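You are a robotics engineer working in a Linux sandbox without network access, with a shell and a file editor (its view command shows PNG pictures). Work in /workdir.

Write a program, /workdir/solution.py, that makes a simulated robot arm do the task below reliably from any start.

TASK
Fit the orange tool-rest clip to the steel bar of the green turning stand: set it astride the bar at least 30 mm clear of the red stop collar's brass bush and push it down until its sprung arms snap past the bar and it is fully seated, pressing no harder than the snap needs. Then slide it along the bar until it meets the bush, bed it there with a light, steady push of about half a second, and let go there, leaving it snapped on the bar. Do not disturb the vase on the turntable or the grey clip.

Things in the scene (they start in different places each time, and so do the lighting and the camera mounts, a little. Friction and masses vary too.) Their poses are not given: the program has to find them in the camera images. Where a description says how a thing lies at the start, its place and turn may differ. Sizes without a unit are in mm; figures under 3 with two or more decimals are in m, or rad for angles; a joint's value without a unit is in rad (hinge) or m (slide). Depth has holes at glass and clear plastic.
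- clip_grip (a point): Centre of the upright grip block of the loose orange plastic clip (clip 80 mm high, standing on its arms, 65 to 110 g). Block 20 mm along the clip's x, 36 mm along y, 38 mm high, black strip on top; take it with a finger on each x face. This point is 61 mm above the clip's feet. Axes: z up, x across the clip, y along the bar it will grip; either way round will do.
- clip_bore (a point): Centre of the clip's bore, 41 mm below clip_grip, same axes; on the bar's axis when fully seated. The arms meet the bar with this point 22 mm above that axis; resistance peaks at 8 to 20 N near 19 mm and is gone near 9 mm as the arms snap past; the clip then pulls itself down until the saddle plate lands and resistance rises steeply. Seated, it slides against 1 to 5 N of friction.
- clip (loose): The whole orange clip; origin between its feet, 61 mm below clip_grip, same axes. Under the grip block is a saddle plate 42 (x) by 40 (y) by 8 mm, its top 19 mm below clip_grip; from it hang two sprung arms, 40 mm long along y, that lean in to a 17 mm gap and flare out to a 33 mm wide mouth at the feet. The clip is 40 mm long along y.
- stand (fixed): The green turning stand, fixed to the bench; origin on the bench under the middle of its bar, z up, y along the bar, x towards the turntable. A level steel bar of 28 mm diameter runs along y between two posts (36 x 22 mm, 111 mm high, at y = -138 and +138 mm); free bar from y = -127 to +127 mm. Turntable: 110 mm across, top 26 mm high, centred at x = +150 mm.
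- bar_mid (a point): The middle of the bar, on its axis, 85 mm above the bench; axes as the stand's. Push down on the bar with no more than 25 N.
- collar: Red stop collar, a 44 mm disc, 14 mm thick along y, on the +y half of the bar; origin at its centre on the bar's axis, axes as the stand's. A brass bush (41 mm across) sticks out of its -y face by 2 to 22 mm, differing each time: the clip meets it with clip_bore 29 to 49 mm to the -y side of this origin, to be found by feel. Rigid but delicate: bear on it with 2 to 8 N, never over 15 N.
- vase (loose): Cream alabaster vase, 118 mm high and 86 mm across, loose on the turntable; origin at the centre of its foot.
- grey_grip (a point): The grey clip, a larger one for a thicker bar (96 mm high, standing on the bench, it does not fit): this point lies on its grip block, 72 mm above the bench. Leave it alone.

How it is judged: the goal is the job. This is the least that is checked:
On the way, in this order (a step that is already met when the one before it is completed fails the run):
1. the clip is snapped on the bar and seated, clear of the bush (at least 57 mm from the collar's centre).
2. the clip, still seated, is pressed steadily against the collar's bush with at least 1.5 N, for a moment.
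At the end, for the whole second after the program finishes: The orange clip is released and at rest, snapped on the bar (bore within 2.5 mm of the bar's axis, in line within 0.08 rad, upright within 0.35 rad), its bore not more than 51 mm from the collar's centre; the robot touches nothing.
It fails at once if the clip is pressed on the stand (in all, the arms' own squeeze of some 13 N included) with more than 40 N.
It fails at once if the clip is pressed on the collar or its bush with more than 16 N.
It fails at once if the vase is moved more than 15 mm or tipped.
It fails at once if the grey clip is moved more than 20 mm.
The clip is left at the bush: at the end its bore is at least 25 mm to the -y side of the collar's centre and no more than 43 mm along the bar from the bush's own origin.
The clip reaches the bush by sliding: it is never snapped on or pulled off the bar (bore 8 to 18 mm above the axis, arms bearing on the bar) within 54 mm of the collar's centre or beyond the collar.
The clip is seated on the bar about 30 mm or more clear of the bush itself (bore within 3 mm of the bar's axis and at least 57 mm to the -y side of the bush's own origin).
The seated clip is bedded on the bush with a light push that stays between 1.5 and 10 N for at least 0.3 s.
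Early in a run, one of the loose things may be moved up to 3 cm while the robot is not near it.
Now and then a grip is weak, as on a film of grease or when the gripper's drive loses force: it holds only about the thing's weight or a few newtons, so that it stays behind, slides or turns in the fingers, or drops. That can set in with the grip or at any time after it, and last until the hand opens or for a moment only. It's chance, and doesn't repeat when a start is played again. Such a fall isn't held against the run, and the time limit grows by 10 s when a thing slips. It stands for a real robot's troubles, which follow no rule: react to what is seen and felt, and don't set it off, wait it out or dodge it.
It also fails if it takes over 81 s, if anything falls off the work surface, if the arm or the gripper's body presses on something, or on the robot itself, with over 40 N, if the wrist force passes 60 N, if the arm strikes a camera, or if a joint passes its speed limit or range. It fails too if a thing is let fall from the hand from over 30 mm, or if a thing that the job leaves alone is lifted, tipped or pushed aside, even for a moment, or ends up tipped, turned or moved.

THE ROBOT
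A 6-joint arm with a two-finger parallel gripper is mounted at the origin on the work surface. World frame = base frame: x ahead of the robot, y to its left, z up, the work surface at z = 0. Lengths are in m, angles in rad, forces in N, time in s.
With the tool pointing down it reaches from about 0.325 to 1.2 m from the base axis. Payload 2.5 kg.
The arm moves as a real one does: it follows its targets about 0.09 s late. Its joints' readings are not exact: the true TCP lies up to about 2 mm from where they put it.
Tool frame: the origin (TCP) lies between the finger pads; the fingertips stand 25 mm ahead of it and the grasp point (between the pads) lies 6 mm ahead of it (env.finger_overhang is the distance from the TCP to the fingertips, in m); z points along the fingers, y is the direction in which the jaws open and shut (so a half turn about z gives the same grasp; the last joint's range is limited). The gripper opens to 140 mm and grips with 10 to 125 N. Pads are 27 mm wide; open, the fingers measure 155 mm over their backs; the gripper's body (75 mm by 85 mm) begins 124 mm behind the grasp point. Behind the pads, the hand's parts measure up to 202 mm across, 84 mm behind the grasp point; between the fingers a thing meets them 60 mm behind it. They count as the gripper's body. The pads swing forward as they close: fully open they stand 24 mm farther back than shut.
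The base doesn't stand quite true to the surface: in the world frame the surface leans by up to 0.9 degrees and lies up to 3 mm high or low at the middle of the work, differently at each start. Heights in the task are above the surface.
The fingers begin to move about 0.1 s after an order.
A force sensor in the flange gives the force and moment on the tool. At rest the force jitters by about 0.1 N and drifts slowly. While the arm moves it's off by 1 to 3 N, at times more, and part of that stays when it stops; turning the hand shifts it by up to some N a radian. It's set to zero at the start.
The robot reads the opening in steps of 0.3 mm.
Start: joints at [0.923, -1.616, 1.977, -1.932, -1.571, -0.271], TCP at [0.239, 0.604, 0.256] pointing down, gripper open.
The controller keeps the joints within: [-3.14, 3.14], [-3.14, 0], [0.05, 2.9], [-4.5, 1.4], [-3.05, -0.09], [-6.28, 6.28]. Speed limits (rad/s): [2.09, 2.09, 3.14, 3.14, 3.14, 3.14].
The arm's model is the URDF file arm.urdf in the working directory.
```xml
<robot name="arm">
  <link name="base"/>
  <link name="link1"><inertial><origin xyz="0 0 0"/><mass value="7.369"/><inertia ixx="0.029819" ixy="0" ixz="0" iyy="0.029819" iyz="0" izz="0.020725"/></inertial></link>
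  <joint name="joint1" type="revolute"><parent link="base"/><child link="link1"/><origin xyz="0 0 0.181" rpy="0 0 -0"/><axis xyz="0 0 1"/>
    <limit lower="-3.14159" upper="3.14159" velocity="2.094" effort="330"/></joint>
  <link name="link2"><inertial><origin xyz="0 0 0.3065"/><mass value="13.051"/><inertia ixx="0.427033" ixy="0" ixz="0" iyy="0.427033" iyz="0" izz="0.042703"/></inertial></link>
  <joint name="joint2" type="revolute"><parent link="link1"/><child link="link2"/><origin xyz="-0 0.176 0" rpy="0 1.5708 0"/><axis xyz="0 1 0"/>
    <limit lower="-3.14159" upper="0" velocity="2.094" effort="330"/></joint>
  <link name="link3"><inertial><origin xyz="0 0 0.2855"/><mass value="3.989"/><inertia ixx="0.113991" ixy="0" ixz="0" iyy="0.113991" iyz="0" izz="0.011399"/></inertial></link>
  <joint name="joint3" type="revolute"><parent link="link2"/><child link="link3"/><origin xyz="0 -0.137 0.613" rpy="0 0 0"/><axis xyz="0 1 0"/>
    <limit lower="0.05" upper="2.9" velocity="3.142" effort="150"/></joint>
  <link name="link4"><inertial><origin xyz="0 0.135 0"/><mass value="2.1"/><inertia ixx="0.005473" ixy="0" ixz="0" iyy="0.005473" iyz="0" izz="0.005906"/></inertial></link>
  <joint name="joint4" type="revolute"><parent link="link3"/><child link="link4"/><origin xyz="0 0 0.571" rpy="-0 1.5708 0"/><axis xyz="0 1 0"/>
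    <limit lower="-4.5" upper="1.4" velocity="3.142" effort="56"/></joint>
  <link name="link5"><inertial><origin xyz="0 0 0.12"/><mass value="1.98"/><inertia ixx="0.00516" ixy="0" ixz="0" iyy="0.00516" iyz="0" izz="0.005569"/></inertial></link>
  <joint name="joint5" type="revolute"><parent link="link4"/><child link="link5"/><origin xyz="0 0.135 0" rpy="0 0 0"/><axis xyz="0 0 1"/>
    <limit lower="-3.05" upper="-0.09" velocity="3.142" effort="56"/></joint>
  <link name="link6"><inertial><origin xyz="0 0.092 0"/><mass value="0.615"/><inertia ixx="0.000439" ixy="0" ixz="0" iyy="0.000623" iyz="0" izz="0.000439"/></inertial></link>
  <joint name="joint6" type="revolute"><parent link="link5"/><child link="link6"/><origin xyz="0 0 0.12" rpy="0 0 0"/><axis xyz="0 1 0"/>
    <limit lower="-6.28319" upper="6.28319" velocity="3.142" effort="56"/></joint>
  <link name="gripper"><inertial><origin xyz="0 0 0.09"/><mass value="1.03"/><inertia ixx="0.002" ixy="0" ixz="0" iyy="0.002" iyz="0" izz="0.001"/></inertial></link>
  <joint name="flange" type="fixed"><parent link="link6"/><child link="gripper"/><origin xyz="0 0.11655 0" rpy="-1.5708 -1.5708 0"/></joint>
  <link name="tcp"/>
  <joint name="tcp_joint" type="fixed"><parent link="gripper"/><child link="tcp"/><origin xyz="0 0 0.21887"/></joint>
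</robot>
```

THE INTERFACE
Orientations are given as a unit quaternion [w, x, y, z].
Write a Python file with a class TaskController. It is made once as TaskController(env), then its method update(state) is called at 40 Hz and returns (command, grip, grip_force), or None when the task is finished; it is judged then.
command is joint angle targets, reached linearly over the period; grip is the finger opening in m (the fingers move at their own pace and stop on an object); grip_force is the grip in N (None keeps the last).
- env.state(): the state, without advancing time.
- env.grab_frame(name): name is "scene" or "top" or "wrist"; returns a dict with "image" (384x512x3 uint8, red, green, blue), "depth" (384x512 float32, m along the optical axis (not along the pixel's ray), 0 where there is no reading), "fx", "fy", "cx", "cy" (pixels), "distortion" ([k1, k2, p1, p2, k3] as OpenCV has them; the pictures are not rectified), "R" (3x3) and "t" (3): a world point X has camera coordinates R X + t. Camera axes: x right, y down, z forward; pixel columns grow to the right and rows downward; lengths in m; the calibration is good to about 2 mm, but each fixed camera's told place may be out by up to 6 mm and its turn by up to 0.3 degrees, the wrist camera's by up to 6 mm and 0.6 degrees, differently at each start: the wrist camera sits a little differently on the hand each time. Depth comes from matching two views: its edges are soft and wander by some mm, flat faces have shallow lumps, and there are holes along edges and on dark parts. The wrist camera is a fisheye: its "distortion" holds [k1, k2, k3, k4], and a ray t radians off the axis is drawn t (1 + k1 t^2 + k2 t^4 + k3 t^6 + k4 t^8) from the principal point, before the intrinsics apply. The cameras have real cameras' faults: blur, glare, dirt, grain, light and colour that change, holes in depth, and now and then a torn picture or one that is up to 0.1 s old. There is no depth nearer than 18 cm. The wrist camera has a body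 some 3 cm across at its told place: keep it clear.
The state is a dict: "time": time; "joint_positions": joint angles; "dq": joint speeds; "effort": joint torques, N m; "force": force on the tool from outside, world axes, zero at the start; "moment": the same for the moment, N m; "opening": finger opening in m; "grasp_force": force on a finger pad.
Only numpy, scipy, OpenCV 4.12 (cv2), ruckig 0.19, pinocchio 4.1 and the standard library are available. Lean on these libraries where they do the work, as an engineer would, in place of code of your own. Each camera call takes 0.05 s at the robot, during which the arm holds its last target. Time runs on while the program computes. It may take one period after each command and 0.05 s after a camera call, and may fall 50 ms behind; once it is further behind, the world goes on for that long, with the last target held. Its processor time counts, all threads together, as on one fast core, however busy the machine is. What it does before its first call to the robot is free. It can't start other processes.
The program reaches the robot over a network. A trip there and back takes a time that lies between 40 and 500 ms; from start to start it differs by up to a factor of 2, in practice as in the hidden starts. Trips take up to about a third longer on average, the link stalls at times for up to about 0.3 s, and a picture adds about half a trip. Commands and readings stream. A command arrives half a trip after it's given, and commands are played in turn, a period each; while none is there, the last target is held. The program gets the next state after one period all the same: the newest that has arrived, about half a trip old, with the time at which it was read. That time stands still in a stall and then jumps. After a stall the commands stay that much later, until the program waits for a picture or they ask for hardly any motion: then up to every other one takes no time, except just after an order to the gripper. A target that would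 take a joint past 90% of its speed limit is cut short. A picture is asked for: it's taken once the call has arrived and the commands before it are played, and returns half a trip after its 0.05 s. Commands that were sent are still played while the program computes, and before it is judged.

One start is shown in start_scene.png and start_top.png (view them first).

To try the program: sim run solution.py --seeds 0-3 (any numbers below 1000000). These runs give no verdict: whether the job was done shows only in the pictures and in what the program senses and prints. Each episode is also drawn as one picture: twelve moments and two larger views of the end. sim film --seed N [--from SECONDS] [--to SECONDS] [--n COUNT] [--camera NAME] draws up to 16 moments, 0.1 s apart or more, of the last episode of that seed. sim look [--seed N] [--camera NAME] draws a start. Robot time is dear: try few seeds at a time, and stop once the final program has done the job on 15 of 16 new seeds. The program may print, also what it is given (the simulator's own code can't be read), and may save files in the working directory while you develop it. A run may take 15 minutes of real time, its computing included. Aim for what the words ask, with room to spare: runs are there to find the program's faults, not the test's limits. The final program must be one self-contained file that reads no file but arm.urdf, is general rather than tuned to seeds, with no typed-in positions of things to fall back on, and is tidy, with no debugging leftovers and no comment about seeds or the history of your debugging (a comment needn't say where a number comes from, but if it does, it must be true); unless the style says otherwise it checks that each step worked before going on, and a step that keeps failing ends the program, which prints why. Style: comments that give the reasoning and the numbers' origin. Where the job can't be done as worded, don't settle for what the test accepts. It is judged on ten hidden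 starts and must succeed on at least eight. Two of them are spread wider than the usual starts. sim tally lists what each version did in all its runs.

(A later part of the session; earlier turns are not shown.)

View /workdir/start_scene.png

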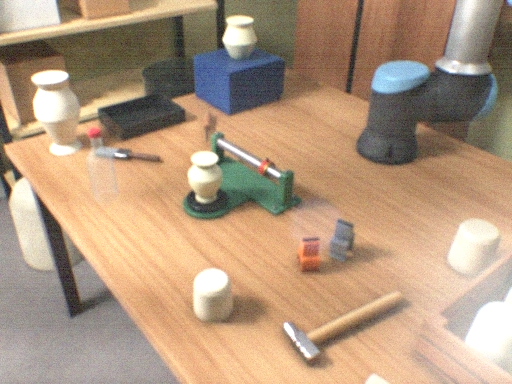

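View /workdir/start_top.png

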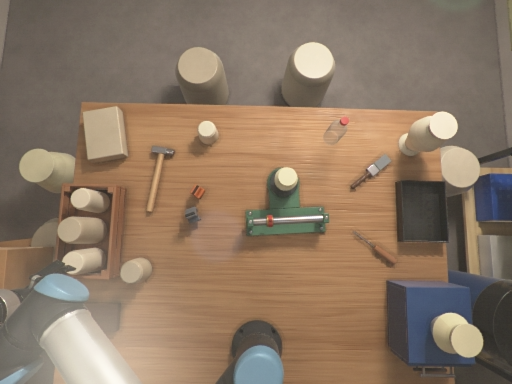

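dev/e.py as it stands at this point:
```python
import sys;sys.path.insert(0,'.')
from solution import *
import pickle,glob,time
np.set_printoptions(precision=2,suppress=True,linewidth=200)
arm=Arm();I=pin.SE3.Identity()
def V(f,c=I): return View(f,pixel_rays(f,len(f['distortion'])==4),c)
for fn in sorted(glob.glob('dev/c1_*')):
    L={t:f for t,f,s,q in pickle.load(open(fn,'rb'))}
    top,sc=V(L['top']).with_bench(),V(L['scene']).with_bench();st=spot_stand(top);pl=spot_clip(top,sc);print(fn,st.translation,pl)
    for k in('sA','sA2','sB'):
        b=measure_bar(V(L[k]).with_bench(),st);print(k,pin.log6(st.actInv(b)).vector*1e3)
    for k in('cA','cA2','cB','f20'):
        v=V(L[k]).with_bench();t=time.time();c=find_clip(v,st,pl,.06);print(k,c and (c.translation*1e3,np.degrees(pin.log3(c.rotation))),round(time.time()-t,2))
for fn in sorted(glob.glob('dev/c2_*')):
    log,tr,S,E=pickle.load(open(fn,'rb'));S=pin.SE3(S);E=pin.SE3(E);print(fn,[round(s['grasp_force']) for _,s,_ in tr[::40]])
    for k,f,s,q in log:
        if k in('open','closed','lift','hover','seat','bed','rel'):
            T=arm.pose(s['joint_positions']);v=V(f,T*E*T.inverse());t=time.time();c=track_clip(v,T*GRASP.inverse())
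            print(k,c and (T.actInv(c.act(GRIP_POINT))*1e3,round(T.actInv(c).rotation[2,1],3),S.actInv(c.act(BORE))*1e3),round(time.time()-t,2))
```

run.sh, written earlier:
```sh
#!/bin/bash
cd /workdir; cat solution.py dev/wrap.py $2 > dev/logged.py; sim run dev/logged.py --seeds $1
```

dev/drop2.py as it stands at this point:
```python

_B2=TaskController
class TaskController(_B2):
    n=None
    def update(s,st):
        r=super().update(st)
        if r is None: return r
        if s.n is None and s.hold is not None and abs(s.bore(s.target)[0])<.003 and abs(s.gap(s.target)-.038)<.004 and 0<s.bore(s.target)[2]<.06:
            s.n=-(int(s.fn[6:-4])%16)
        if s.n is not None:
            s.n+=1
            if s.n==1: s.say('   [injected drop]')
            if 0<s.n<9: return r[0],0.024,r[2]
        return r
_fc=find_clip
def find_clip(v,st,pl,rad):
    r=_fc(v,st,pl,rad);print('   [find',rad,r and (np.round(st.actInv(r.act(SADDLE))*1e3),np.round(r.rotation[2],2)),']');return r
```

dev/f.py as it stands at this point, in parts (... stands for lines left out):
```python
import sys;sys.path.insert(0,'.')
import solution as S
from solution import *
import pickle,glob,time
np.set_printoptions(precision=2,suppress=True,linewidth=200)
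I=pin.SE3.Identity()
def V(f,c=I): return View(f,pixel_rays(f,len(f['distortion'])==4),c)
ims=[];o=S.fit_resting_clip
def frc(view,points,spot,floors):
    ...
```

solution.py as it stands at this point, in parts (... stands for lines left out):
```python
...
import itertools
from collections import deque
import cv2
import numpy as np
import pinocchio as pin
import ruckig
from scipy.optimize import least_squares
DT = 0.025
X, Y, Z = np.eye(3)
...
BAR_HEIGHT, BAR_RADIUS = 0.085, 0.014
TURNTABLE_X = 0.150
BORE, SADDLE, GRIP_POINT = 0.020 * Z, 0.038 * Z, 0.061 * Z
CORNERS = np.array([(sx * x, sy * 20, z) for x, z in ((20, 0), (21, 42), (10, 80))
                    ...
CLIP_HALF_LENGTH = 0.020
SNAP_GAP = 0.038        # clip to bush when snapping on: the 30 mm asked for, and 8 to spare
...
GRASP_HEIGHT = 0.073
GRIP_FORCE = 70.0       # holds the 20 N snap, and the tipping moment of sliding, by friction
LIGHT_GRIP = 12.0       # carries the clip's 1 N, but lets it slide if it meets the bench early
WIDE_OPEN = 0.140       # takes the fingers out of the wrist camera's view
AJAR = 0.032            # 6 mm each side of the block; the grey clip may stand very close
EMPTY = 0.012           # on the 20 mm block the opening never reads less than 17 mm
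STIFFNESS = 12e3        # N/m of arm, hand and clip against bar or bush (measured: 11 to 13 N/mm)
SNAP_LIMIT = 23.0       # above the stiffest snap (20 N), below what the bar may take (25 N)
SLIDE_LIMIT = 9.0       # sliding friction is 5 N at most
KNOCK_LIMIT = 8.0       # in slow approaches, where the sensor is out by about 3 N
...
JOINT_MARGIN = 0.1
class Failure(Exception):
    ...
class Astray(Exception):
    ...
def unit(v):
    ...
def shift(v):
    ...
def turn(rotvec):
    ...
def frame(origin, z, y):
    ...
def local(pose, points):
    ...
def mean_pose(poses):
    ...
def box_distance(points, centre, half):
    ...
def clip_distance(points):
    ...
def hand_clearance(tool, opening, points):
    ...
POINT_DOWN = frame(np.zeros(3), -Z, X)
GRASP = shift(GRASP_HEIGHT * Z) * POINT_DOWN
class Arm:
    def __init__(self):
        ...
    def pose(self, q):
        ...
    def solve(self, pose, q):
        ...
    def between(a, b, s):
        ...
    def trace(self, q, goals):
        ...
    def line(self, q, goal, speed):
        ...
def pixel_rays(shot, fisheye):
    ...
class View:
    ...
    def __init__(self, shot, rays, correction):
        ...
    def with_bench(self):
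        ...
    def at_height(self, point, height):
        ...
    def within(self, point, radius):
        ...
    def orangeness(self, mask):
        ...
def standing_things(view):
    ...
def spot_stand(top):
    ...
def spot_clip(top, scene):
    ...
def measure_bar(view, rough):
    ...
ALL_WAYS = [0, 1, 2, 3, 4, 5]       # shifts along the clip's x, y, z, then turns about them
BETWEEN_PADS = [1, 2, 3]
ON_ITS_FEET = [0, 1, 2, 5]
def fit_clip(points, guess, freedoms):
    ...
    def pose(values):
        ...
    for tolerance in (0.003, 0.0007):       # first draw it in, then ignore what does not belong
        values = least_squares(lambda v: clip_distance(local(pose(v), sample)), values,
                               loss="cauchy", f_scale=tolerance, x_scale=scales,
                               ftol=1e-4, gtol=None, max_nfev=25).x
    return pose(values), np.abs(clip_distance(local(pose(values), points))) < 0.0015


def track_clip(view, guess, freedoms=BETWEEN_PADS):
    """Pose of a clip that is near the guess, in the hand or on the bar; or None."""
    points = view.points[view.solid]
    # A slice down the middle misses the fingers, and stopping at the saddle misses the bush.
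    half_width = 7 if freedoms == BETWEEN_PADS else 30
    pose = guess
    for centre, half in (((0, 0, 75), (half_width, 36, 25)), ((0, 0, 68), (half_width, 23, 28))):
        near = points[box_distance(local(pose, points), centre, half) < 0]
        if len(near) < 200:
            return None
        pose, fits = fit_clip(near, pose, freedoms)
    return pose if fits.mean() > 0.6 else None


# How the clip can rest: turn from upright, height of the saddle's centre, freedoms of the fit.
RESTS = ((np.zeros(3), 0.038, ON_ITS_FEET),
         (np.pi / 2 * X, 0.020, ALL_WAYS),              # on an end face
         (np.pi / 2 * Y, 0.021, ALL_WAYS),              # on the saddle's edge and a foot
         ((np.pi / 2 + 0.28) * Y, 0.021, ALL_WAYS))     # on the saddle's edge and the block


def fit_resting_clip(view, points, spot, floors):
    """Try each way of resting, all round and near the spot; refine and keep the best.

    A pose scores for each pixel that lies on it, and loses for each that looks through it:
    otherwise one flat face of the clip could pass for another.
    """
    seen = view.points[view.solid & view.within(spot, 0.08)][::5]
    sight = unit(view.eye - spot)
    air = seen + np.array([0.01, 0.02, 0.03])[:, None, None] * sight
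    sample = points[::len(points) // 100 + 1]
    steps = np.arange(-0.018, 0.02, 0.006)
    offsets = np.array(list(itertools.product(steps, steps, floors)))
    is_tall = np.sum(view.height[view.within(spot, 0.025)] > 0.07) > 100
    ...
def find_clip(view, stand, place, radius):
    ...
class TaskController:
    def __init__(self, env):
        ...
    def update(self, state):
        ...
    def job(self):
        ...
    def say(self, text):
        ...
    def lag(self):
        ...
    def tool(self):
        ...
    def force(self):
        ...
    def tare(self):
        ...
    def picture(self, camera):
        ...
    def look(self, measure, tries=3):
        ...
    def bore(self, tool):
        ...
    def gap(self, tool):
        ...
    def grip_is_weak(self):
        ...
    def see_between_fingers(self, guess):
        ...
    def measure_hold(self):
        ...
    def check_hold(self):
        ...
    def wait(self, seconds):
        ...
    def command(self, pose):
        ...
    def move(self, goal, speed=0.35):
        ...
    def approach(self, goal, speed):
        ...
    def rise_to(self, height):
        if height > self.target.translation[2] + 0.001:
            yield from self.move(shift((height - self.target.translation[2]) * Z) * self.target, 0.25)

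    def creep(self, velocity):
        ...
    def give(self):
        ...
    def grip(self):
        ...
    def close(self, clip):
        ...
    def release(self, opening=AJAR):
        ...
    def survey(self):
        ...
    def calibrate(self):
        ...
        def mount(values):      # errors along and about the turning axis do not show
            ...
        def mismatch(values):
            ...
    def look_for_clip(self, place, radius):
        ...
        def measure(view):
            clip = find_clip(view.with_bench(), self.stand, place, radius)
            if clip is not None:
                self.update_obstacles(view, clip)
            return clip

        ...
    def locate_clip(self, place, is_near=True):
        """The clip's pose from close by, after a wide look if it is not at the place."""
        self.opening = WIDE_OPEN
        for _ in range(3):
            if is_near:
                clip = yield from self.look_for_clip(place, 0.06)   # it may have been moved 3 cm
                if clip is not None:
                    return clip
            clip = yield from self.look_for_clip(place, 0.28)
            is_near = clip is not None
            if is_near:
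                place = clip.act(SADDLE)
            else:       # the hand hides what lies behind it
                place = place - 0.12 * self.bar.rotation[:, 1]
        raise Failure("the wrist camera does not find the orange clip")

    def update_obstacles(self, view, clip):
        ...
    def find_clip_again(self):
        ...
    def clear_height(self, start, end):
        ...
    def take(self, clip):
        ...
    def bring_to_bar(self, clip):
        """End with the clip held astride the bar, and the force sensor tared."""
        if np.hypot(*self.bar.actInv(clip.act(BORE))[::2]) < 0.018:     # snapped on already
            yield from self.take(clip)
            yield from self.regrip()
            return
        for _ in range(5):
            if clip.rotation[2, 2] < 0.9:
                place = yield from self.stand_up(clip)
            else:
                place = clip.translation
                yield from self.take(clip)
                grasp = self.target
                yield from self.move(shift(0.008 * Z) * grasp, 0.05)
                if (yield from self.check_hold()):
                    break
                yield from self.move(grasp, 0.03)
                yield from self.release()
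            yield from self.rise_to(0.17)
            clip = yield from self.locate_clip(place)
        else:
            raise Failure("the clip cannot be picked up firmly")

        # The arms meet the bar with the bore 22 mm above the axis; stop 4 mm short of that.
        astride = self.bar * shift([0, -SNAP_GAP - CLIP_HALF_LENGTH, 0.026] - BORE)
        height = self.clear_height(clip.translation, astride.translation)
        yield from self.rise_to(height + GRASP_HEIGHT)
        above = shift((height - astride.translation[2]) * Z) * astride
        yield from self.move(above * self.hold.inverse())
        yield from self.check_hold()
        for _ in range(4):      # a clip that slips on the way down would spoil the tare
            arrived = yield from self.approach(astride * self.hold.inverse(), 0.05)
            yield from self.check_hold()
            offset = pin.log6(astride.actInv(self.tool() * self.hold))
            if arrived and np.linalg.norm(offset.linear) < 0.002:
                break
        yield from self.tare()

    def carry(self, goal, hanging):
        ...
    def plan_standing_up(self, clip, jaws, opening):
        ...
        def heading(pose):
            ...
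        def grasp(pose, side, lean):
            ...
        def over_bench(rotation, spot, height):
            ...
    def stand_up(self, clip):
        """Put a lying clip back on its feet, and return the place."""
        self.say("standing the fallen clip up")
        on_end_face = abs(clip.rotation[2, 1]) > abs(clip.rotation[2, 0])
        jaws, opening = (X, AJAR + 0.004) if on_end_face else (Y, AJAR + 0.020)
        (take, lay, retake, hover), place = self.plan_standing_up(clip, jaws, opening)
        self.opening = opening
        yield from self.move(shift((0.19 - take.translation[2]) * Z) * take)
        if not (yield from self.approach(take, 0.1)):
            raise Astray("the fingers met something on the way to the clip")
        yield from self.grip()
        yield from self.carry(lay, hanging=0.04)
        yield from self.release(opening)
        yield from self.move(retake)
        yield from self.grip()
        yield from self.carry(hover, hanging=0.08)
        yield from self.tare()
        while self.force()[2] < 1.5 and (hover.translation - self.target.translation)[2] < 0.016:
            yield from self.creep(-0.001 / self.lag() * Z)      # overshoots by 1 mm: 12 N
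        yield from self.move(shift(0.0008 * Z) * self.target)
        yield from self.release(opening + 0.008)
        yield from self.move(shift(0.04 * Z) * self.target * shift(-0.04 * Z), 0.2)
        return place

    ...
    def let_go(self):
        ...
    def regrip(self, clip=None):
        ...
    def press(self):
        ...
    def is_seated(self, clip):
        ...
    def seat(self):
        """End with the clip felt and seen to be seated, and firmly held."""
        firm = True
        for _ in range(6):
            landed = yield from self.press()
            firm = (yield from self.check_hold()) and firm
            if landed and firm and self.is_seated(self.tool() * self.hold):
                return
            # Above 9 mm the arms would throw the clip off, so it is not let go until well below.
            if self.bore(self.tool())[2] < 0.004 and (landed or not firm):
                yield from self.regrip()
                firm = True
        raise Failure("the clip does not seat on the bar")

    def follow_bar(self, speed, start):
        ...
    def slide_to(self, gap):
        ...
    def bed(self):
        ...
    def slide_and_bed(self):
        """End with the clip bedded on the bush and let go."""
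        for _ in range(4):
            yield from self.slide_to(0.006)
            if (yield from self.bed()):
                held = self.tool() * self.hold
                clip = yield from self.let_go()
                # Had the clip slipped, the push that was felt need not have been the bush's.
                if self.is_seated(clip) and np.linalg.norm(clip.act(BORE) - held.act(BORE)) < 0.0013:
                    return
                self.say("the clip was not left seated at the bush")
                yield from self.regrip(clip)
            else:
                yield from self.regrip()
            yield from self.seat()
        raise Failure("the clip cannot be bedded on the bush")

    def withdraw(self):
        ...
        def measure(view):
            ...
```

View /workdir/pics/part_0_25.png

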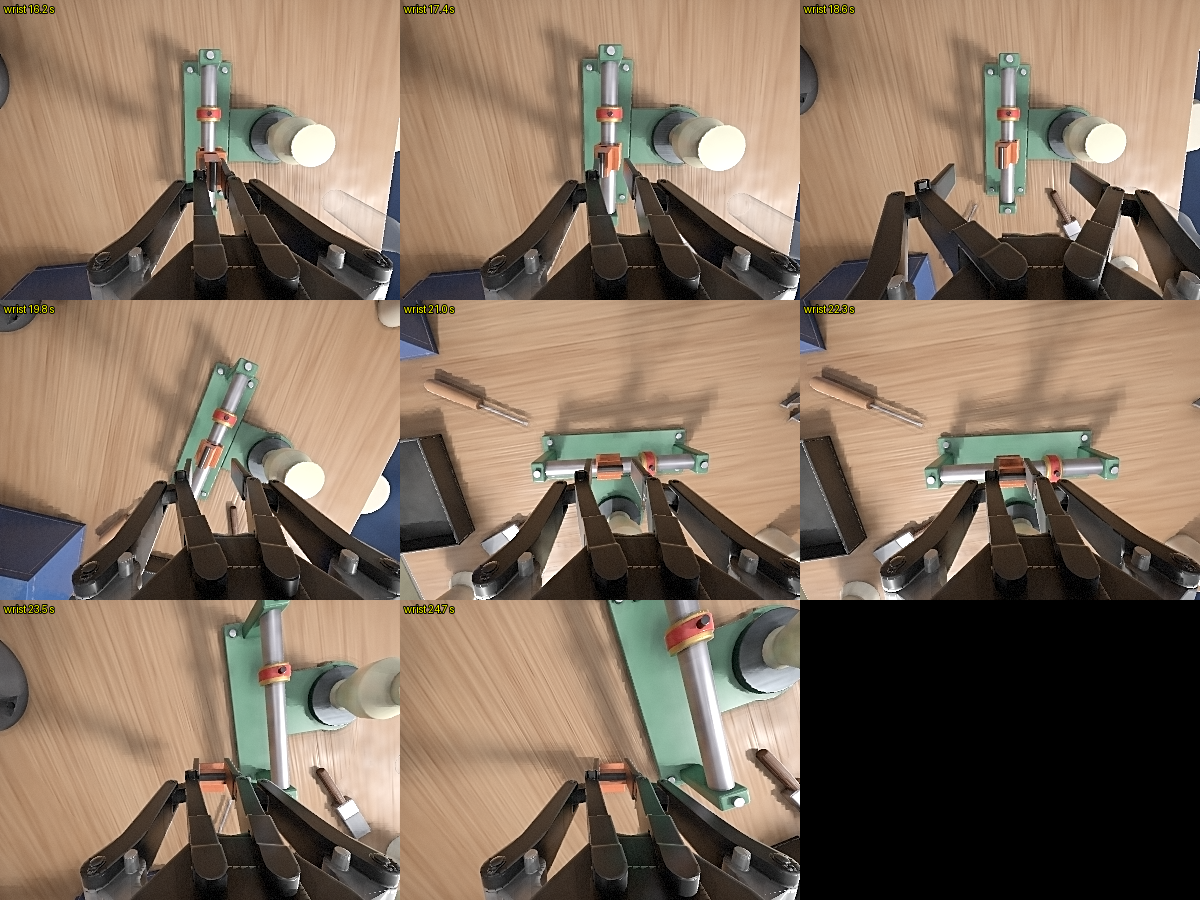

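```bash
cd /workdir; python3 - <<'E'
s=open('solution.py').read()
def rep(a,b):
    global s
    assert s.count(a)==1,a
    s=s.replace(a,b)
def block(start,end,new):
    global s
    a=s.index(start);b=s.index(end,a) if end else len(s);s=s[:a]+new+s[b:]
block('def track_clip','# How the clip can rest','''def track_clip(view, guess, freedoms=BETWEEN_PADS):
    """Pose of a clip within 3 cm or so of the guess, in the hand or on the bar; or None."""
    # A slice down the middle misses the fingers, and stopping at the saddle misses the bush.
    half_width = 7 if freedoms == BETWEEN_PADS else 30
    points = view.points[view.solid]
    points = points[box_distance(local(guess, points), (0, 0, 60), (half_width, 50, 55)) < 0]
    p = local(guess, points)
    p = p[p[:, 2] > 0.045]
    if len(p) < 100:
        return None
    # However far the clip has slid, the highest surface is the top of its block.
    crest = np.percentile(p[:, 2], 90)
    top = np.median(p[p[:, 2] > crest - 0.012], axis=0)
    slid = (top - 0.082 * Z) * np.isin(range(3), freedoms)
    for pose in (guess * shift(slid), guess):
        for half_length in (28, 23):
            box = (0, 0, 68), (half_width, half_length, 28)
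            near = points[box_distance(local(pose, points), *box) < 0]
            if len(near) < 200:
                break
            pose, fits = fit_clip(near, pose, freedoms)
        else:
            # A quarter turn would fit the block too, but is not the clip.
            if fits.mean() > 0.7 and np.linalg.norm(pin.log6(guess.actInv(pose)).angular) < 0.7:
                return pose
    return None


''')
rep('''            if clip is not None:
                return clip
        return (yield from self.locate_clip(place, is_near=False))''','''            if clip is not None:
                return clip
        return (yield from self.locate_clip(place, is_near=False))''')
rep("if clip.rotation[2, 2] < 0.9:","if clip.rotation[2, 2] < 0.7:")
rep('''                break
        yield from self.tare()
''','''                break
        else:
            raise Failure("the clip cannot be set astride the bar")
        yield from self.tare()
''')
rep('''        firm = True
        for _ in range(6):''','''        # A clip that slipped on the way here may be held by too little of its block to slide.
        firm = np.linalg.norm((GRASP * self.hold).act(BORE) - BORE) < 0.004
        for _ in range(6):''')
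rep('''        if height > self.target.translation[2] + 0.001:
            yield from self.move(shift((height - self.target.translation[2]) * Z) * self.target, 0.25)
''','''        rise = height - self.target.translation[2]
        if rise > 0.001:
            yield from self.move(shift(rise * Z) * self.target, 0.25)
''')
rep('''                if self.is_seated(clip) and np.linalg.norm(clip.act(BORE) - held.act(BORE)) < 0.0013:
''','''                slip = np.linalg.norm(clip.act(BORE) - held.act(BORE))
                if self.is_seated(clip) and slip < 0.0013:
''')
# a clip resting on the bar in a weak grip is astride all the same
rep('''        else:
            raise Failure("the clip cannot be set astride the bar")
''','''        if np.linalg.norm(offset.linear) > 0.006:   # 4 mm lower it merely rests on the bar
            raise Failure("the clip cannot be set astride the bar")
''')
open('solution.py','w').write(s)
E
python3 dev/e.py | grep -vE '^(c[AB]|f20|s[AB]|dev/c1)' | cut -c1-120; python3 - <<'E'
from solution import *
import pickle
D=pickle.load(open('dev/r_9888.pkl','rb'));_,f,s,_=D['shots'][-2];T=Arm().pose(s['joint_positions'])
c=track_clip(View(f,pixel_rays(f,True),T*pin.SE3(D['mount'])*T.inverse()),T*GRASP.inverse());print(GRASP*T.actInv(c))
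E
dev/run.sh 24-25 dev/drop2.py
```

```text
dev/c2_21024.pkl [0, 0, 0, 0, 0, 0, 0, 0, 0, 0, 0, 9, 9, 9, 9, 9, 9, 9, 9, 9, 10, 8, 9, 9, 9, 75, 75, 75, 75, 75, 75, 75
open (array([ 0.14,  0.  , 11.83]), np.float64(-0.004), array([ 34.12, 199.83, -64.26])) 0.05
closed (array([ 0.25,  0.  , 11.88]), np.float64(0.003), array([ 34.02, 199.76, -64.26])) 0.08
lift (array([ 0.06,  0.  , 11.9 ]), np.float64(0.002), array([ 33.79, 199.72,  72.62])) 0.05
hover (array([ 0.25,  0.  , 11.88]), np.float64(0.004), array([ -0.05, -57.88,  27.06])) 0.04
seat (array([ 0.39, -0.  ,  2.57]), np.float64(0.003), array([  0.34, -58.01,  14.83])) 0.04
bed (array([-7.4 , -0.  ,  2.87]), np.float64(0.007), array([  0.15, -21.96,  14.65])) 0.07
rel (array([-7.73,  0.  ,  2.18]), np.float64(0.001), array([ -0.05, -21.74,  15.07])) 0.04
dev/c2_40256.pkl [0, 0, 0, 0, 0, 0, 0, 0, 0, 0, 0, 69, 69, 69, 68, 68, 68, 68, 70, 69, 69, 68, 68, 68, 69, 69, 69, 69, 6
open (array([-1.31,  0.  , 11.83]), np.float64(0.001), array([-34.53, 148.25, -64.37])) 0.08
closed (array([-1.37,  0.  , 12.19]), np.float64(-0.002), array([-34.32, 148.17, -64.49])) 0.07
lift (array([-1.38,  0.  , 12.07]), np.float64(0.001), array([-34.52, 148.23,  72.33])) 0.06
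hover (array([-1.32,  0.  , 12.17]), np.float64(0.004), array([ -0.05, -59.42,  26.76])) 0.04
seat (array([-1.27,  0.  , 12.16]), np.float64(0.002), array([  0.13, -59.37,   0.13])) 0.13
bed (array([-1.41, -0.  , 12.31]), np.float64(-0.002), array([  0.05, -19.9 ,   0.18])) 0.08
rel (array([-2.4 , -0.  , 11.94]), np.float64(-0.003), array([ -0.04, -20.11,   0.31])) 0.04
dev/c2_6896.pkl [0, 0, 0, 0, 0, 0, 0, 0, 0, 0, 0, 16, 16, 16, 16, 16, 16, 16, 17, 17, 16, 16, 16, 16, 17, 16, 16, 16, 16
open (array([ 0.8 , -0.  , 11.66]), np.float64(0.009), array([-115.87,  407.83,  -63.34])) 0.09
closed (array([ 0.39,  0.  , 11.67]), np.float64(0.005), array([-115.54,  407.86,  -63.27])) 0.07
lift (array([ 0.55, -0.  , 11.66]), np.float64(0.005), array([-115.83,  407.78,   73.57])) 0.11
hover (array([ 0.09,  0.  , 12.46]), np.float64(0.038), array([ -0.09, -59.47,  26.48])) 0.05
seat (array([-1.02, -0.  ,  7.72]), np.float64(0.003), array([ -0.01, -59.14,   0.32])) 0.14
bed (array([-8.88, -0.  ,  7.94]), np.float64(-0.002), array([  0.24, -23.07,   0.45])) 0.11
rel (array([-9.01,  0.  ,  7.61]), np.float64(0.003), array([ -0.03, -23.13,   0.49])) 0.1
  R =
           1 -5.11079e-16  2.21177e-16
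 -5.1238e-16     0.999992  -0.00406812
 2.18575e-16   0.00406812     0.999992
  p = -3.97902e-17 -0.000280098    -0.028152

seed 24: ran (46.1 s, 0.62 s of it while the program computed)
  peaks (forces smoothed over 0.04 s; joint_speed as a share of its limit): {'wrist_N': 12.11, 'joint_speed': 0.64}
  printed:
       [find 0.06 (array([-56., 450., -46.]), array([0.01, 0.  , 1.  ])) ]
     13.4 s     [hold d=[0.1 0.  0. ] pitch=0.011 bore=[-56.1 400.2 -56.4]]
     16.9 s     [hold d=[ 0.1 -0.  -0. ] pitch=0.003 bore=[  0.3 -57.4  66.5]]
     17.4 s     [injected drop]
     19.2 s  poor grip: clip moved 27.8 mm and 0.00 rad, pad force 70 N
     19.2 s     [hold d=[-0.7  0.  27.8] pitch=0.000 bore=[  0.3 -58.2  38.7]]
     20.5 s     [hold d=[0.1 0.  0.1] pitch=0.001 bore=[ -0.1 -57.8  25.8]]
     29.1 s  landing felt; greatest push until then 12.5 N
     29.5 s     [hold d=[-0.3 -0.   0.1] pitch=-0.002 bore=[  0.4 -58.2  -0.2]]
     29.5 s  gripping the clip anew
     32.6 s  landing felt; greatest push until then 3.2 N
     33.1 s     [hold d=[ 0.2  0.  -0.1] pitch=0.002 bore=[  0.2 -57.9  -0.1]]
     35.2 s     [hold d=[-0.1  0.  -0. ] pitch=0.006 bore=[  0.2 -40.8   0. ]]
     37.2 s     [hold d=[ 0. -0. -0.] pitch=0.015 bore=[  0.2 -26.1   0.1]]
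     42.0 s  bedded with 3.2 N over 2.7 N of friction
     42.0 s     [gap -0.38 lag 0.225 F [-0.6 -5.9  0.6]]
     44.5 s  done: the clip is on the bar, at the bush
       [last seen bore [  0.2 -20.    0.1] [ 0.011 -0.005  0.011] ] dev/r_9888.pkl
seed 25: ran (44.11 s, 0.29 s of it while the program computed)
  peaks (forces smoothed over 0.04 s; joint_speed as a share of its limit): {'wrist_N': 13.82, 'joint_speed': 0.64}
  printed:
       [find 0.06 (array([ 88., 322., -46.]), array([-0.01, -0.01,  1.  ])) ]
     12.8 s     [hold d=[-0.1  0.  -0.1] pitch=0.007 bore=[ 87.4 279.9 -55.7]]
     16.0 s     [hold d=[-0.1  0.  -0.1] pitch=0.008 bore=[ -0.5 -58.4  61.5]]
     16.2 s     [injected drop]
     17.9 s  poor grip: clip moved 30.8 mm and 0.00 rad, pad force 69 N
     17.9 s     [hold d=[ 0.5  0.  30.8] pitch=-0.009 bore=[ -0.5 -57.9  30.7]]
     19.0 s     [hold d=[ 0.2 -0.  -0.1] pitch=-0.011 bore=[ -0.1 -57.7  26. ]]
     26.8 s  landing felt; greatest push until then 14.1 N
     27.3 s     [hold d=[-0.2 -0.   0.1] pitch=-0.003 bore=[  0.1 -58.    0.6]]
     27.3 s  gripping the clip anew
     30.4 s  landing felt; greatest push until then 3.3 N
     30.9 s     [hold d=[-0.1  0.   0. ] pitch=0.007 bore=[  0.3 -57.9   0.7]]
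     33.1 s     [hold d=[0.4 0.  0.1] pitch=-0.004 bore=[  0.1 -40.7   0.7]]
     35.0 s     [hold d=[-0.2 -0.  -0.1] pitch=-0.002 bore=[  0.  -26.3   0.8]]
     40.1 s  bedded with 3.2 N over 3.0 N of friction
     40.1 s     [gap -0.14 lag 0.225 F [-0.7 -6.2  0.8]]
     42.5 s  done: the clip is on the bar, at the bush
       [last seen bore [  0.3 -19.8   0.5] [ 0.008 -0.007  0.032] ] dev/r_41936.pkl
seed 24 drawn, picture: /workdir/pics/film_33_24.png
seed 25 drawn, picture: /workdir/pics/film_33_25.png
2 run
```

```bash
cd /workdir; sed 's/\[2\]<.06/[2]<.08/; s/s.n=-(int(s.fn\[6:-4\])%16)/s.n=-8/; s/0<s.n<9/0<s.n<12/' dev/drop2.py > dev/drop3.py; dev/run.sh 26 dev/drop3.py; sim run solution.py --seeds 100-107
```

```text
seed 26: ran (51.68 s, 0.53 s of it while the program computed)
  peaks (forces smoothed over 0.04 s; joint_speed as a share of its limit): {'wrist_N': 10.04, 'joint_speed': 0.65}
  printed:
       [find 0.06 (array([171., 445., -46.]), array([-0.01,  0.  ,  1.  ])) ]
     14.4 s     [hold d=[0.1 0.  0.1] pitch=0.005 bore=[171.1 368.7 -56.5]]
     17.4 s     [injected drop]
     17.9 s  poor grip: clip moved 31.9 mm and 0.00 rad, pad force 0 N
     17.9 s     [hold d=[ 1.5  0.  31.9] pitch=-0.012 bore=[ -0.2 -56.6  21.3]]
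     18.2 s  the fingers have shut on nothing
     24.4 s     [hold d=[-0.1  0.  -0.1] pitch=0.011 bore=[ -0.1 -56.5  28.9]]
     25.8 s     [hold d=[-0.1 -0.   0.1] pitch=0.004 bore=[ -0.2 -58.1  46.8]]
     27.4 s     [hold d=[ 0.1  0.  -0. ] pitch=0.011 bore=[ -0.  -57.8  26. ]]
     36.5 s  landing felt; greatest push until then 11.1 N
     37.0 s     [hold d=[-0.  -0.   0.1] pitch=0.006 bore=[  0.  -58.   -0.4]]
     39.2 s     [hold d=[ 0.2  0.  -0.1] pitch=0.008 bore=[ -0.1 -40.8  -0.3]]
     41.2 s     [hold d=[-0.3 -0.   0. ] pitch=0.008 bore=[ -0.1 -26.3  -0.3]]
     47.4 s  bedded with 2.7 N over 2.4 N of friction
     47.4 s     [gap -0.88 lag 0.250 F [-0.2 -5.1 -0.3]]
     49.9 s  done: the clip is on the bar, at the bush
       [last seen bore [  0.1 -19.1  -0.1] [ 0.009 -0.007 -0.014] ] dev/r_10480.pkl
seed 26 drawn, picture: /workdir/pics/film_34_26.png
1 run
seed 100: ran (43.57 s, 0.38 s of it while the program computed)
  peaks (forces smoothed over 0.04 s; joint_speed as a share of its limit): {'wrist_N': 10.96, 'joint_speed': 0.64}
  printed:
     28.5 s  landing felt; greatest push until then 11.4 N
     39.5 s  bedded with 3.4 N over 2.5 N of friction
     42.1 s  done: the clip is on the bar, at the bush
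seed 101: ran (44.43 s, 0.39 s of it while the program computed)
  peaks (forces smoothed over 0.04 s; joint_speed as a share of its limit): {'wrist_N': 11.38, 'joint_speed': 0.64}
  printed:
     12.8 s  the grip has faded to 17 N
     29.5 s  landing felt; greatest push until then 12.3 N
     40.4 s  bedded with 3.0 N over 3.3 N of friction
     43.0 s  done: the clip is on the bar, at the bush
seed 102: ran (41.4 s, 0.44 s of it while the program computed)
  peaks (forces smoothed over 0.04 s; joint_speed as a share of its limit): {'wrist_N': 11.08, 'joint_speed': 0.65}
  printed:
     27.7 s  landing felt; greatest push until then 11.9 N
     37.6 s  bedded with 3.1 N over 3.4 N of friction
     40.0 s  done: the clip is on the bar, at the bush
seed 103: ran (42.21 s, 0.46 s of it while the program computed)
  peaks (forces smoothed over 0.04 s; joint_speed as a share of its limit): {'wrist_N': 12.93, 'joint_speed': 0.64}
  printed:
     27.6 s  landing felt; greatest push until then 13.6 N
     38.2 s  bedded with 3.4 N over 3.3 N of friction
     40.8 s  done: the clip is on the bar, at the bush
seed 104: ran (43.25 s, 0.38 s of it while the program computed)
  peaks (forces smoothed over 0.04 s; joint_speed as a share of its limit): {'wrist_N': 10.84, 'joint_speed': 0.64}
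  printed:
     27.7 s  landing felt; greatest push until then 11.8 N
     39.2 s  bedded with 3.5 N over 2.6 N of friction
     41.8 s  done: the clip is on the bar, at the bush
seed 105: ran (43.85 s, 0.33 s of it while the program computed)
  peaks (forces smoothed over 0.04 s; joint_speed as a share of its limit): {'wrist_N': 9.9, 'joint_speed': 0.64}
  printed:
     12.8 s  the grip has faded to 20 N
     29.8 s  landing felt; greatest push until then 11.1 N
     39.8 s  bedded with 3.2 N over 3.5 N of friction
     42.3 s  done: the clip is on the bar, at the bush
seed 106: ran (42.15 s, 0.38 s of it while the program computed)
  peaks (forces smoothed over 0.04 s; joint_speed as a share of its limit): {'wrist_N': 12.71, 'joint_speed': 0.64}
  printed:
     26.4 s  landing felt; greatest push until then 13.3 N
     38.3 s  bedded with 3.1 N over 2.5 N of friction
     40.7 s  done: the clip is on the bar, at the bush
seed 107: ran (41.15 s, 0.59 s of it while the program computed)
  peaks (forces smoothed over 0.04 s; joint_speed as a share of its limit): {'wrist_N': 9.19, 'joint_speed': 0.64}
  printed:
     26.7 s  landing felt; greatest push until then 10.4 N
     36.9 s  bedded with 3.0 N over 2.4 N of friction
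     39.7 s  done: the clip is on the bar, at the bush
seed 100 drawn, picture: /workdir/pics/film_42_100.png
seed 101 drawn, picture: /workdir/pics/film_42_101.png
seed 102 drawn, picture: /workdir/pics/film_42_102.png
seed 103 drawn, picture: /workdir/pics/film_42_103.png
seed 104 drawn, picture: /workdir/pics/film_42_104.png
seed 105 drawn, picture: /workdir/pics/film_42_105.png
seed 106 drawn, picture: /workdir/pics/film_42_106.png
seed 107 drawn, picture: /workdir/pics/film_42_107.png
8 run
```

```bash
cd /workdir; sim run solution.py --seeds 108-115; python3 - <<'E'
import cv2,glob,numpy as np
T=[]
for s in range(100,116):
    im=cv2.imread(glob.glob(f'pics/film_*_{s}.png')[0])
    a,b=im[0:225,0:300],im[450:675,900:1200]
    T.append(np.hstack([b[:,:260],cv2.convertScaleAbs(cv2.absdiff(a,b),alpha=3)[:,:260],im[675+140:675+365,280:420]]))
T+=[T[0]*0]*2
cv2.imwrite('dev/m.png',np.vstack([np.hstack(T[i:i+3]) for i in range(0,18,3)]))
E
sed -n '1,/^class TaskController/p' solution.py | grep -nE '#|"""' | head -90
```

View /workdir/dev/m.png

```text
seed 108: ran (39.57 s, 0.28 s of it while the program computed)
  peaks (forces smoothed over 0.04 s; joint_speed as a share of its limit): {'wrist_N': 10.24, 'joint_speed': 0.64}
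  printed:
     25.4 s  landing felt; greatest push until then 10.8 N
     35.8 s  bedded with 3.6 N over 2.8 N of friction
     38.1 s  done: the clip is on the bar, at the bush
seed 109: ran (40.07 s, 0.39 s of it while the program computed)
  peaks (forces smoothed over 0.04 s; joint_speed as a share of its limit): {'wrist_N': 11.89, 'joint_speed': 0.64}
  printed:
     26.6 s  landing felt; greatest push until then 12.7 N
     36.2 s  bedded with 3.6 N over 2.7 N of friction
     38.6 s  done: the clip is on the bar, at the bush
seed 110: ran (46.34 s, 0.38 s of it while the program computed)
  peaks (forces smoothed over 0.04 s; joint_speed as a share of its limit): {'wrist_N': 10.75, 'joint_speed': 0.64}
  printed:
     29.6 s  landing felt; greatest push until then 11.7 N
     42.3 s  bedded with 3.2 N over 2.5 N of friction
     44.9 s  done: the clip is on the bar, at the bush
seed 111: ran (47.88 s, 0.52 s of it while the program computed)
  peaks (forces smoothed over 0.04 s; joint_speed as a share of its limit): {'wrist_N': 10.61, 'joint_speed': 0.64}
  printed:
     17.4 s  poor grip: clip moved 0.1 mm and 0.00 rad, pad force 15 N
     19.3 s  poor grip: clip moved 0.1 mm and 0.00 rad, pad force 15 N
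     26.3 s  landing felt; greatest push until then 11.5 N
     26.7 s  poor grip: clip moved 7.2 mm and 0.00 rad, pad force 15 N
     27.6 s  landing felt; greatest push until then 2.1 N
     28.0 s  poor grip: clip moved 7.5 mm and 0.00 rad, pad force 15 N
     28.0 s  gripping the clip anew
     30.5 s  landing felt; greatest push until then 3.1 N
     32.6 s  poor grip: clip moved 2.7 mm and 0.00 rad, pad force 5 N
     32.6 s  gripping the clip anew
     35.1 s  landing felt; greatest push until then 3.1 N
     44.1 s  bedded with 2.7 N over 3.3 N of friction
     46.5 s  done: the clip is on the bar, at the bush
seed 112: ran (43.68 s, 0.42 s of it while the program computed)
  peaks (forces smoothed over 0.04 s; joint_speed as a share of its limit): {'wrist_N': 10.06, 'joint_speed': 0.64}
  printed:
     28.6 s  landing felt; greatest push until then 11.4 N
     39.6 s  bedded with 3.2 N over 2.5 N of friction
     42.2 s  done: the clip is on the bar, at the bush
seed 113: ran (42.58 s, 0.32 s of it while the program computed)
  peaks (forces smoothed over 0.04 s; joint_speed as a share of its limit): {'wrist_N': 11.75, 'joint_speed': 0.64}
  printed:
     26.6 s  landing felt; greatest push until then 12.7 N
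     38.7 s  bedded with 3.5 N over 3.0 N of friction
     41.2 s  done: the clip is on the bar, at the bush
seed 114: ran (42.16 s, 0.53 s of it while the program computed)
  peaks (forces smoothed over 0.04 s; joint_speed as a share of its limit): {'wrist_N': 11.27, 'joint_speed': 0.64}
  printed:
     28.0 s  landing felt; greatest push until then 12.1 N
     38.1 s  bedded with 3.6 N over 2.4 N of friction
     40.7 s  done: the clip is on the bar, at the bush
seed 115: ran (40.55 s, 0.37 s of it while the program computed)
  peaks (forces smoothed over 0.04 s; joint_speed as a share of its limit): {'wrist_N': 11.79, 'joint_speed': 0.64}
  printed:
     26.8 s  landing felt; greatest push until then 13.0 N
     36.5 s  bedded with 2.7 N over 2.0 N of friction
     39.1 s  done: the clip is on the bar, at the bush
seed 108 drawn, picture: /workdir/pics/film_50_108.png
seed 109 drawn, picture: /workdir/pics/film_50_109.png
seed 110 drawn, picture: /workdir/pics/film_50_110.png
seed 111 drawn, picture: /workdir/pics/film_50_111.png
seed 112 drawn, picture: /workdir/pics/film_50_112.png
seed 113 drawn, picture: /workdir/pics/film_50_113.png
seed 114 drawn, picture: /workdir/pics/film_50_114.png
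seed 115 drawn, picture: /workdir/pics/film_50_115.png
8 run
1:"""Snap the orange clip on the turning stand's bar and bed it against the bush.
13:"""
26:# Sizes from the task. Heights on the clip are above its feet.
31:                    for sx in (1, -1) for sy in (1, -1)]) * 1e-3    # of feet, saddle and block
33:SNAP_GAP = 0.038        # clip to bush when snapping on: the 30 mm asked for, and 8 to spare
34:# The fingertips (25 mm past the TCP) stop 6 mm above the saddle plate (42 mm), which is as
35:# much as the camera's height may be out. If the grip slips they land there and push it.
38:GRIP_FORCE = 70.0       # holds the 20 N snap, and the tipping moment of sliding, by friction
39:LIGHT_GRIP = 12.0       # carries the clip's 1 N, but lets it slide if it meets the bench early
40:WIDE_OPEN = 0.140       # takes the fingers out of the wrist camera's view
41:AJAR = 0.032            # 6 mm each side of the block; the grey clip may stand very close
42:EMPTY = 0.012           # on the 20 mm block the opening never reads less than 17 mm
44:STIFFNESS = 12e3        # N/m of arm, hand and clip against bar or bush (measured: 11 to 13 N/mm)
45:SNAP_LIMIT = 23.0       # above the stiffest snap (20 N), below what the bar may take (25 N)
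46:SLIDE_LIMIT = 9.0       # sliding friction is 5 N at most
47:KNOCK_LIMIT = 8.0       # in slow approaches, where the sensor is out by about 3 N
49:# The controller's joint ranges, which the URDF repeats, are kept with this margin.
54:    """The job cannot go on; the text says why."""
58:    """The clip is not where it should be and has to be found again; the text says why."""
61:# ---------------------------------------------------------------- geometry
76:    """Pose with the given z axis and its y axis as near to y as can be."""
92:    """Signed distance to a box along the axes; centre and half sizes in mm."""
98:    """Signed distance to the clip's surface, for points in its frame.
102:    """
117:    """Distance from the points to boxes round the hand, opened up to 50 mm."""
119:    boxes = (((0, 0, 5), (14, half + 8, 20)),       # fingertips
120:             ((0, 0, -33), (18, half + 30, 18)),    # fingers
121:             ((0, 0, -84), (22, 75, 34)),           # linkage
122:             ((0, 0, -200), (45, 60, 82)),          # body and flange
123:             ((0, 0, -335), (60, 180, 60)),         # the arm's wrist, on either side
124:             ((70, -19, -200), (20, 20, 20)))       # camera, at its told place
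129:# The tool pointing down in the frame of the clip or the bar: jaws along x, camera towards +y.
145:        """Joint angles near q that give the pose (Newton's method), or None."""
158:        """The pose a share s of the way from a to b, the TCP on a straight line."""
163:        """Joint angles at even steps on the way through the goals, or None if out of reach."""
174:        """Poses, one per period, of a jerk-limited straight move."""
179:        # Time for the whole way at the TCP's speed, or with a joint at 65% of its limit.
186:        limits.max_acceleration = [2.5 / time]      # full speed in about 0.4 s
194:# ---------------------------------------------------------------- vision
206:    """A picture as world points. Shapes come from depth, which the lighting hardly affects."""
213:        # Soft edges leave points in mid-air; they lie where the depth jumps.
220:        """Fit the bench's plane, in ever narrower bands, and give each point its height."""
243:        """About 0 for grey and cream and 0.15 to 0.45 for the clip, whatever the exposure."""
249:    """(points, centre, length, width, height) of each thing over 45 mm high."""
262:    """Rough pose of the bar's middle: the one thin thing, 0.3 m long and 0.1 m high."""
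267:            # The vase tells which way round the stand is.
274:    """Rough place of the most orange small thing. Dirt or glare may hide it from one camera."""
277:        if length < 0.14 and 0.06 < height < 0.11:      # the two clips may merge into one thing
289:    """Pose, in the stand's axes, of the spot where the bar's axis enters the bush; or None."""
300:    # The bush stands 6.5 mm proud of the bar: its face is where the crest passes half that.
306:    # The split with the fewest points on its wrong side, which stray points do not move.
312:ALL_WAYS = [0, 1, 2, 3, 4, 5]       # shifts along the clip's x, y, z, then turns about them
318:    """The clip's pose that fits the points best, and which points then lie on it."""
327:    for tolerance in (0.003, 0.0007):       # first draw it in, then ignore what does not belong
335:    """Pose of a clip within 3 cm or so of the guess, in the hand or on the bar; or None."""
336:    # A slice down the middle misses the fingers, and stopping at the saddle misses the bush.
344:    # However far the clip has slid, the highest surface is the top of its block.
356:            # A quarter turn would fit the block too, but is not the clip.
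362:# How the clip can rest: turn from upright, height of the saddle's centre, freedoms of the fit.
364:         (np.pi / 2 * X, 0.020, ALL_WAYS),              # on an end face
365:         (np.pi / 2 * Y, 0.021, ALL_WAYS),              # on the saddle's edge and a foot
366:         ((np.pi / 2 + 0.28) * Y, 0.021, ALL_WAYS))     # on the saddle's edge and the block
370:    """Try each way of resting, all round and near the spot; refine and keep the best.
374:    """
394:            results.append((fits.sum() - 5 * pierced.sum(), pose))      # air is of every 5th pixel
399:    """Pose of the orange clip, standing or lying within the radius of a place; or None."""
403:    # The base plate and its arm (12 mm high, with bolt heads) are measured from wrist depth.
412:    nearby_colour = cv2.dilate(colour, np.ones((11, 11)))      # takes in the black strip
415:    for _ in range(3):      # a wooden handle may look as orange; it fails the fit
435:                # End faces seen edge-on leave the fit some play along y: take the middle.
441:# ---------------------------------------------------------------- the job
```

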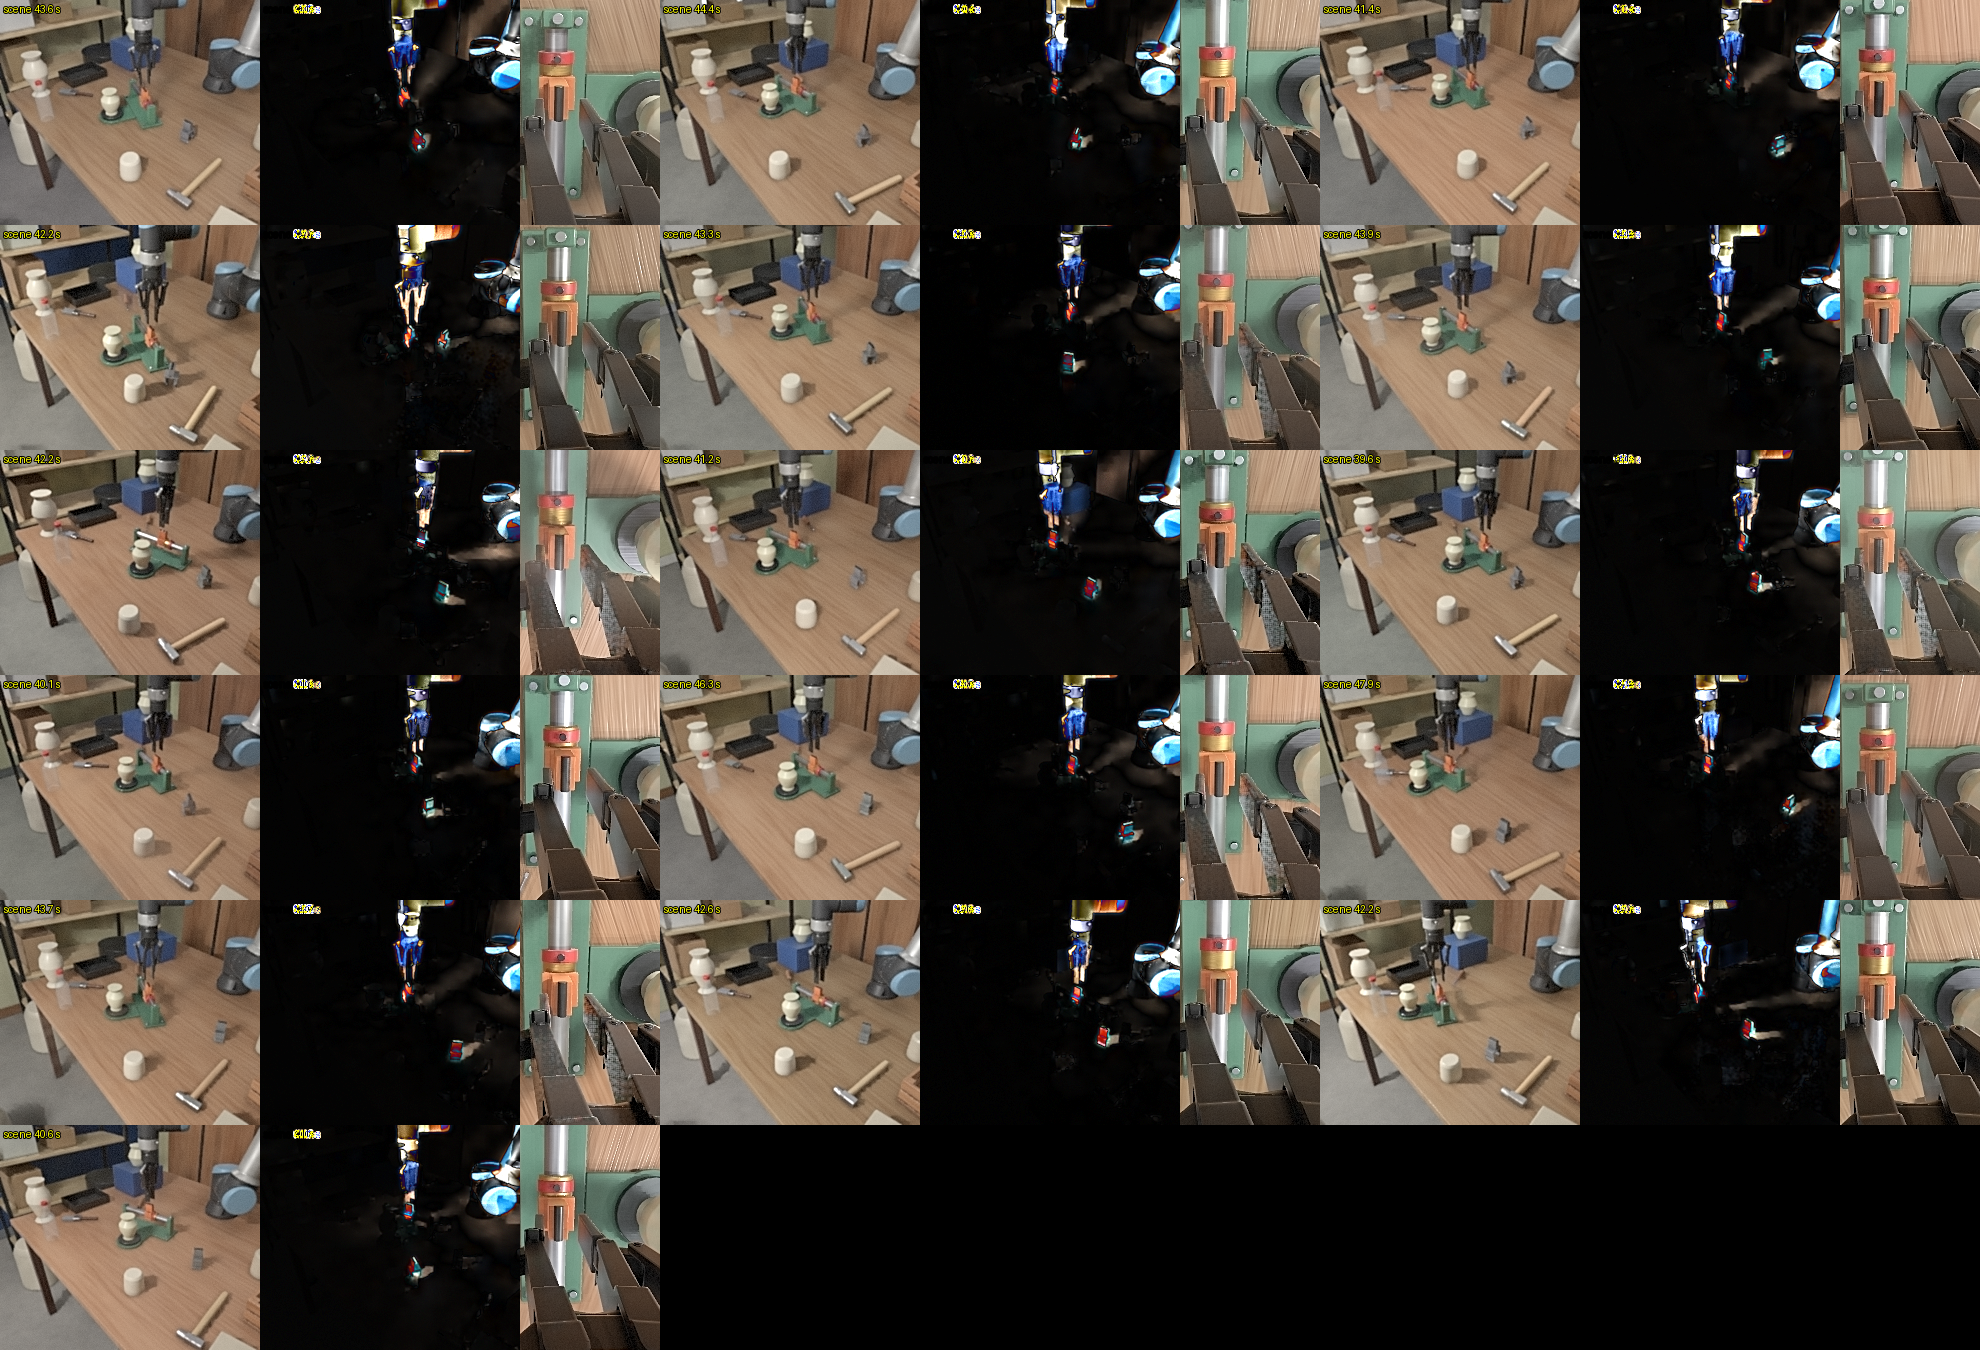

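```bash
cd /workdir; cp solution.py dev/tested.py; python3 - <<'E'
import ast
s=old=open('solution.py').read()
for a,b in (("# on the 20 mm block the opening never reads less than 17 mm","# well under the 20 mm block, even with the pads' give of a few mm"),
 ("# takes the fingers out of the wrist camera's view","# takes the fingers out of the middle of the wrist picture"),
 ("About 0 for grey and cream and 0.15 to 0.45 for the clip, whatever the exposure.","Red's excess over green and blue, near 0 for grey; a ratio, as the exposure varies.")):
    assert s.count(a)==1; s=s.replace(a,b)
def code(t):
    t=ast.parse(t)
    for n in ast.walk(t):
        if isinstance(n,(ast.FunctionDef,ast.ClassDef,ast.Module)) and ast.get_docstring(n): n.body=n.body[1:]
    return ast.dump(t)
assert code(s)==code(old); open('solution.py','w').write(s); print('code identical')
E
python3 -c "import solution"; grep -nEi "seed|pickle|open\(|debug" solution.py; sim tally
```

```text
code identical
version 1, dev/cap0.py: 2 runs, on seeds 0-1; peak wrist force 0 N, highest fall 0 mm, largest shift of a thing to be left alone 0 mm
version 2, dev/cap1.py: 5 runs, on seeds 0-1,9-11; peak wrist force 4 N, highest fall 0 mm, largest shift of a thing to be left alone 0 mm
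version 3, dev/cap2.py: 3 runs, on seeds 1-3; peak wrist force 13 N, highest fall 0 mm, largest shift of a thing to be left alone 0 mm
version 4, dev/logged.py: 12 runs, on seeds 0-11; peak wrist force 24 N, highest fall 0 mm, largest shift of a thing to be left alone 0 mm
version 5, dev/logged.py: 4 runs, on seeds 20-23; peak wrist force 11 N, highest fall 100 mm, largest shift of a thing to be left alone 0 mm
version 6, dev/logged.py: 2 runs, on seeds 20-21; peak wrist force 50 N, highest fall 100 mm, largest shift of a thing to be left alone 0 mm
version 7, dev/logged.py: 2 runs, on seeds 24-25; peak wrist force 64 N, highest fall 25 mm, largest shift of a thing to be left alone 0 mm
version 8, dev/logged.py: 1 runs, on seeds 21; peak wrist force 11 N, highest fall 89 mm, largest shift of a thing to be left alone 0 mm
version 9, dev/logged.py: 2 runs, on seeds 24-25; peak wrist force 14 N, highest fall 21 mm, largest shift of a thing to be left alone 0 mm
version 10, dev/logged.py: 1 runs, on seeds 26; peak wrist force 10 N, highest fall 17 mm, largest shift of a thing to be left alone 0 mm
version 11, solution.py: 16 runs, on seeds 100-115; peak wrist force 13 N, highest fall 0 mm, largest shift of a thing to be left alone 0 mm
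The program as it stands hasn't run.
```

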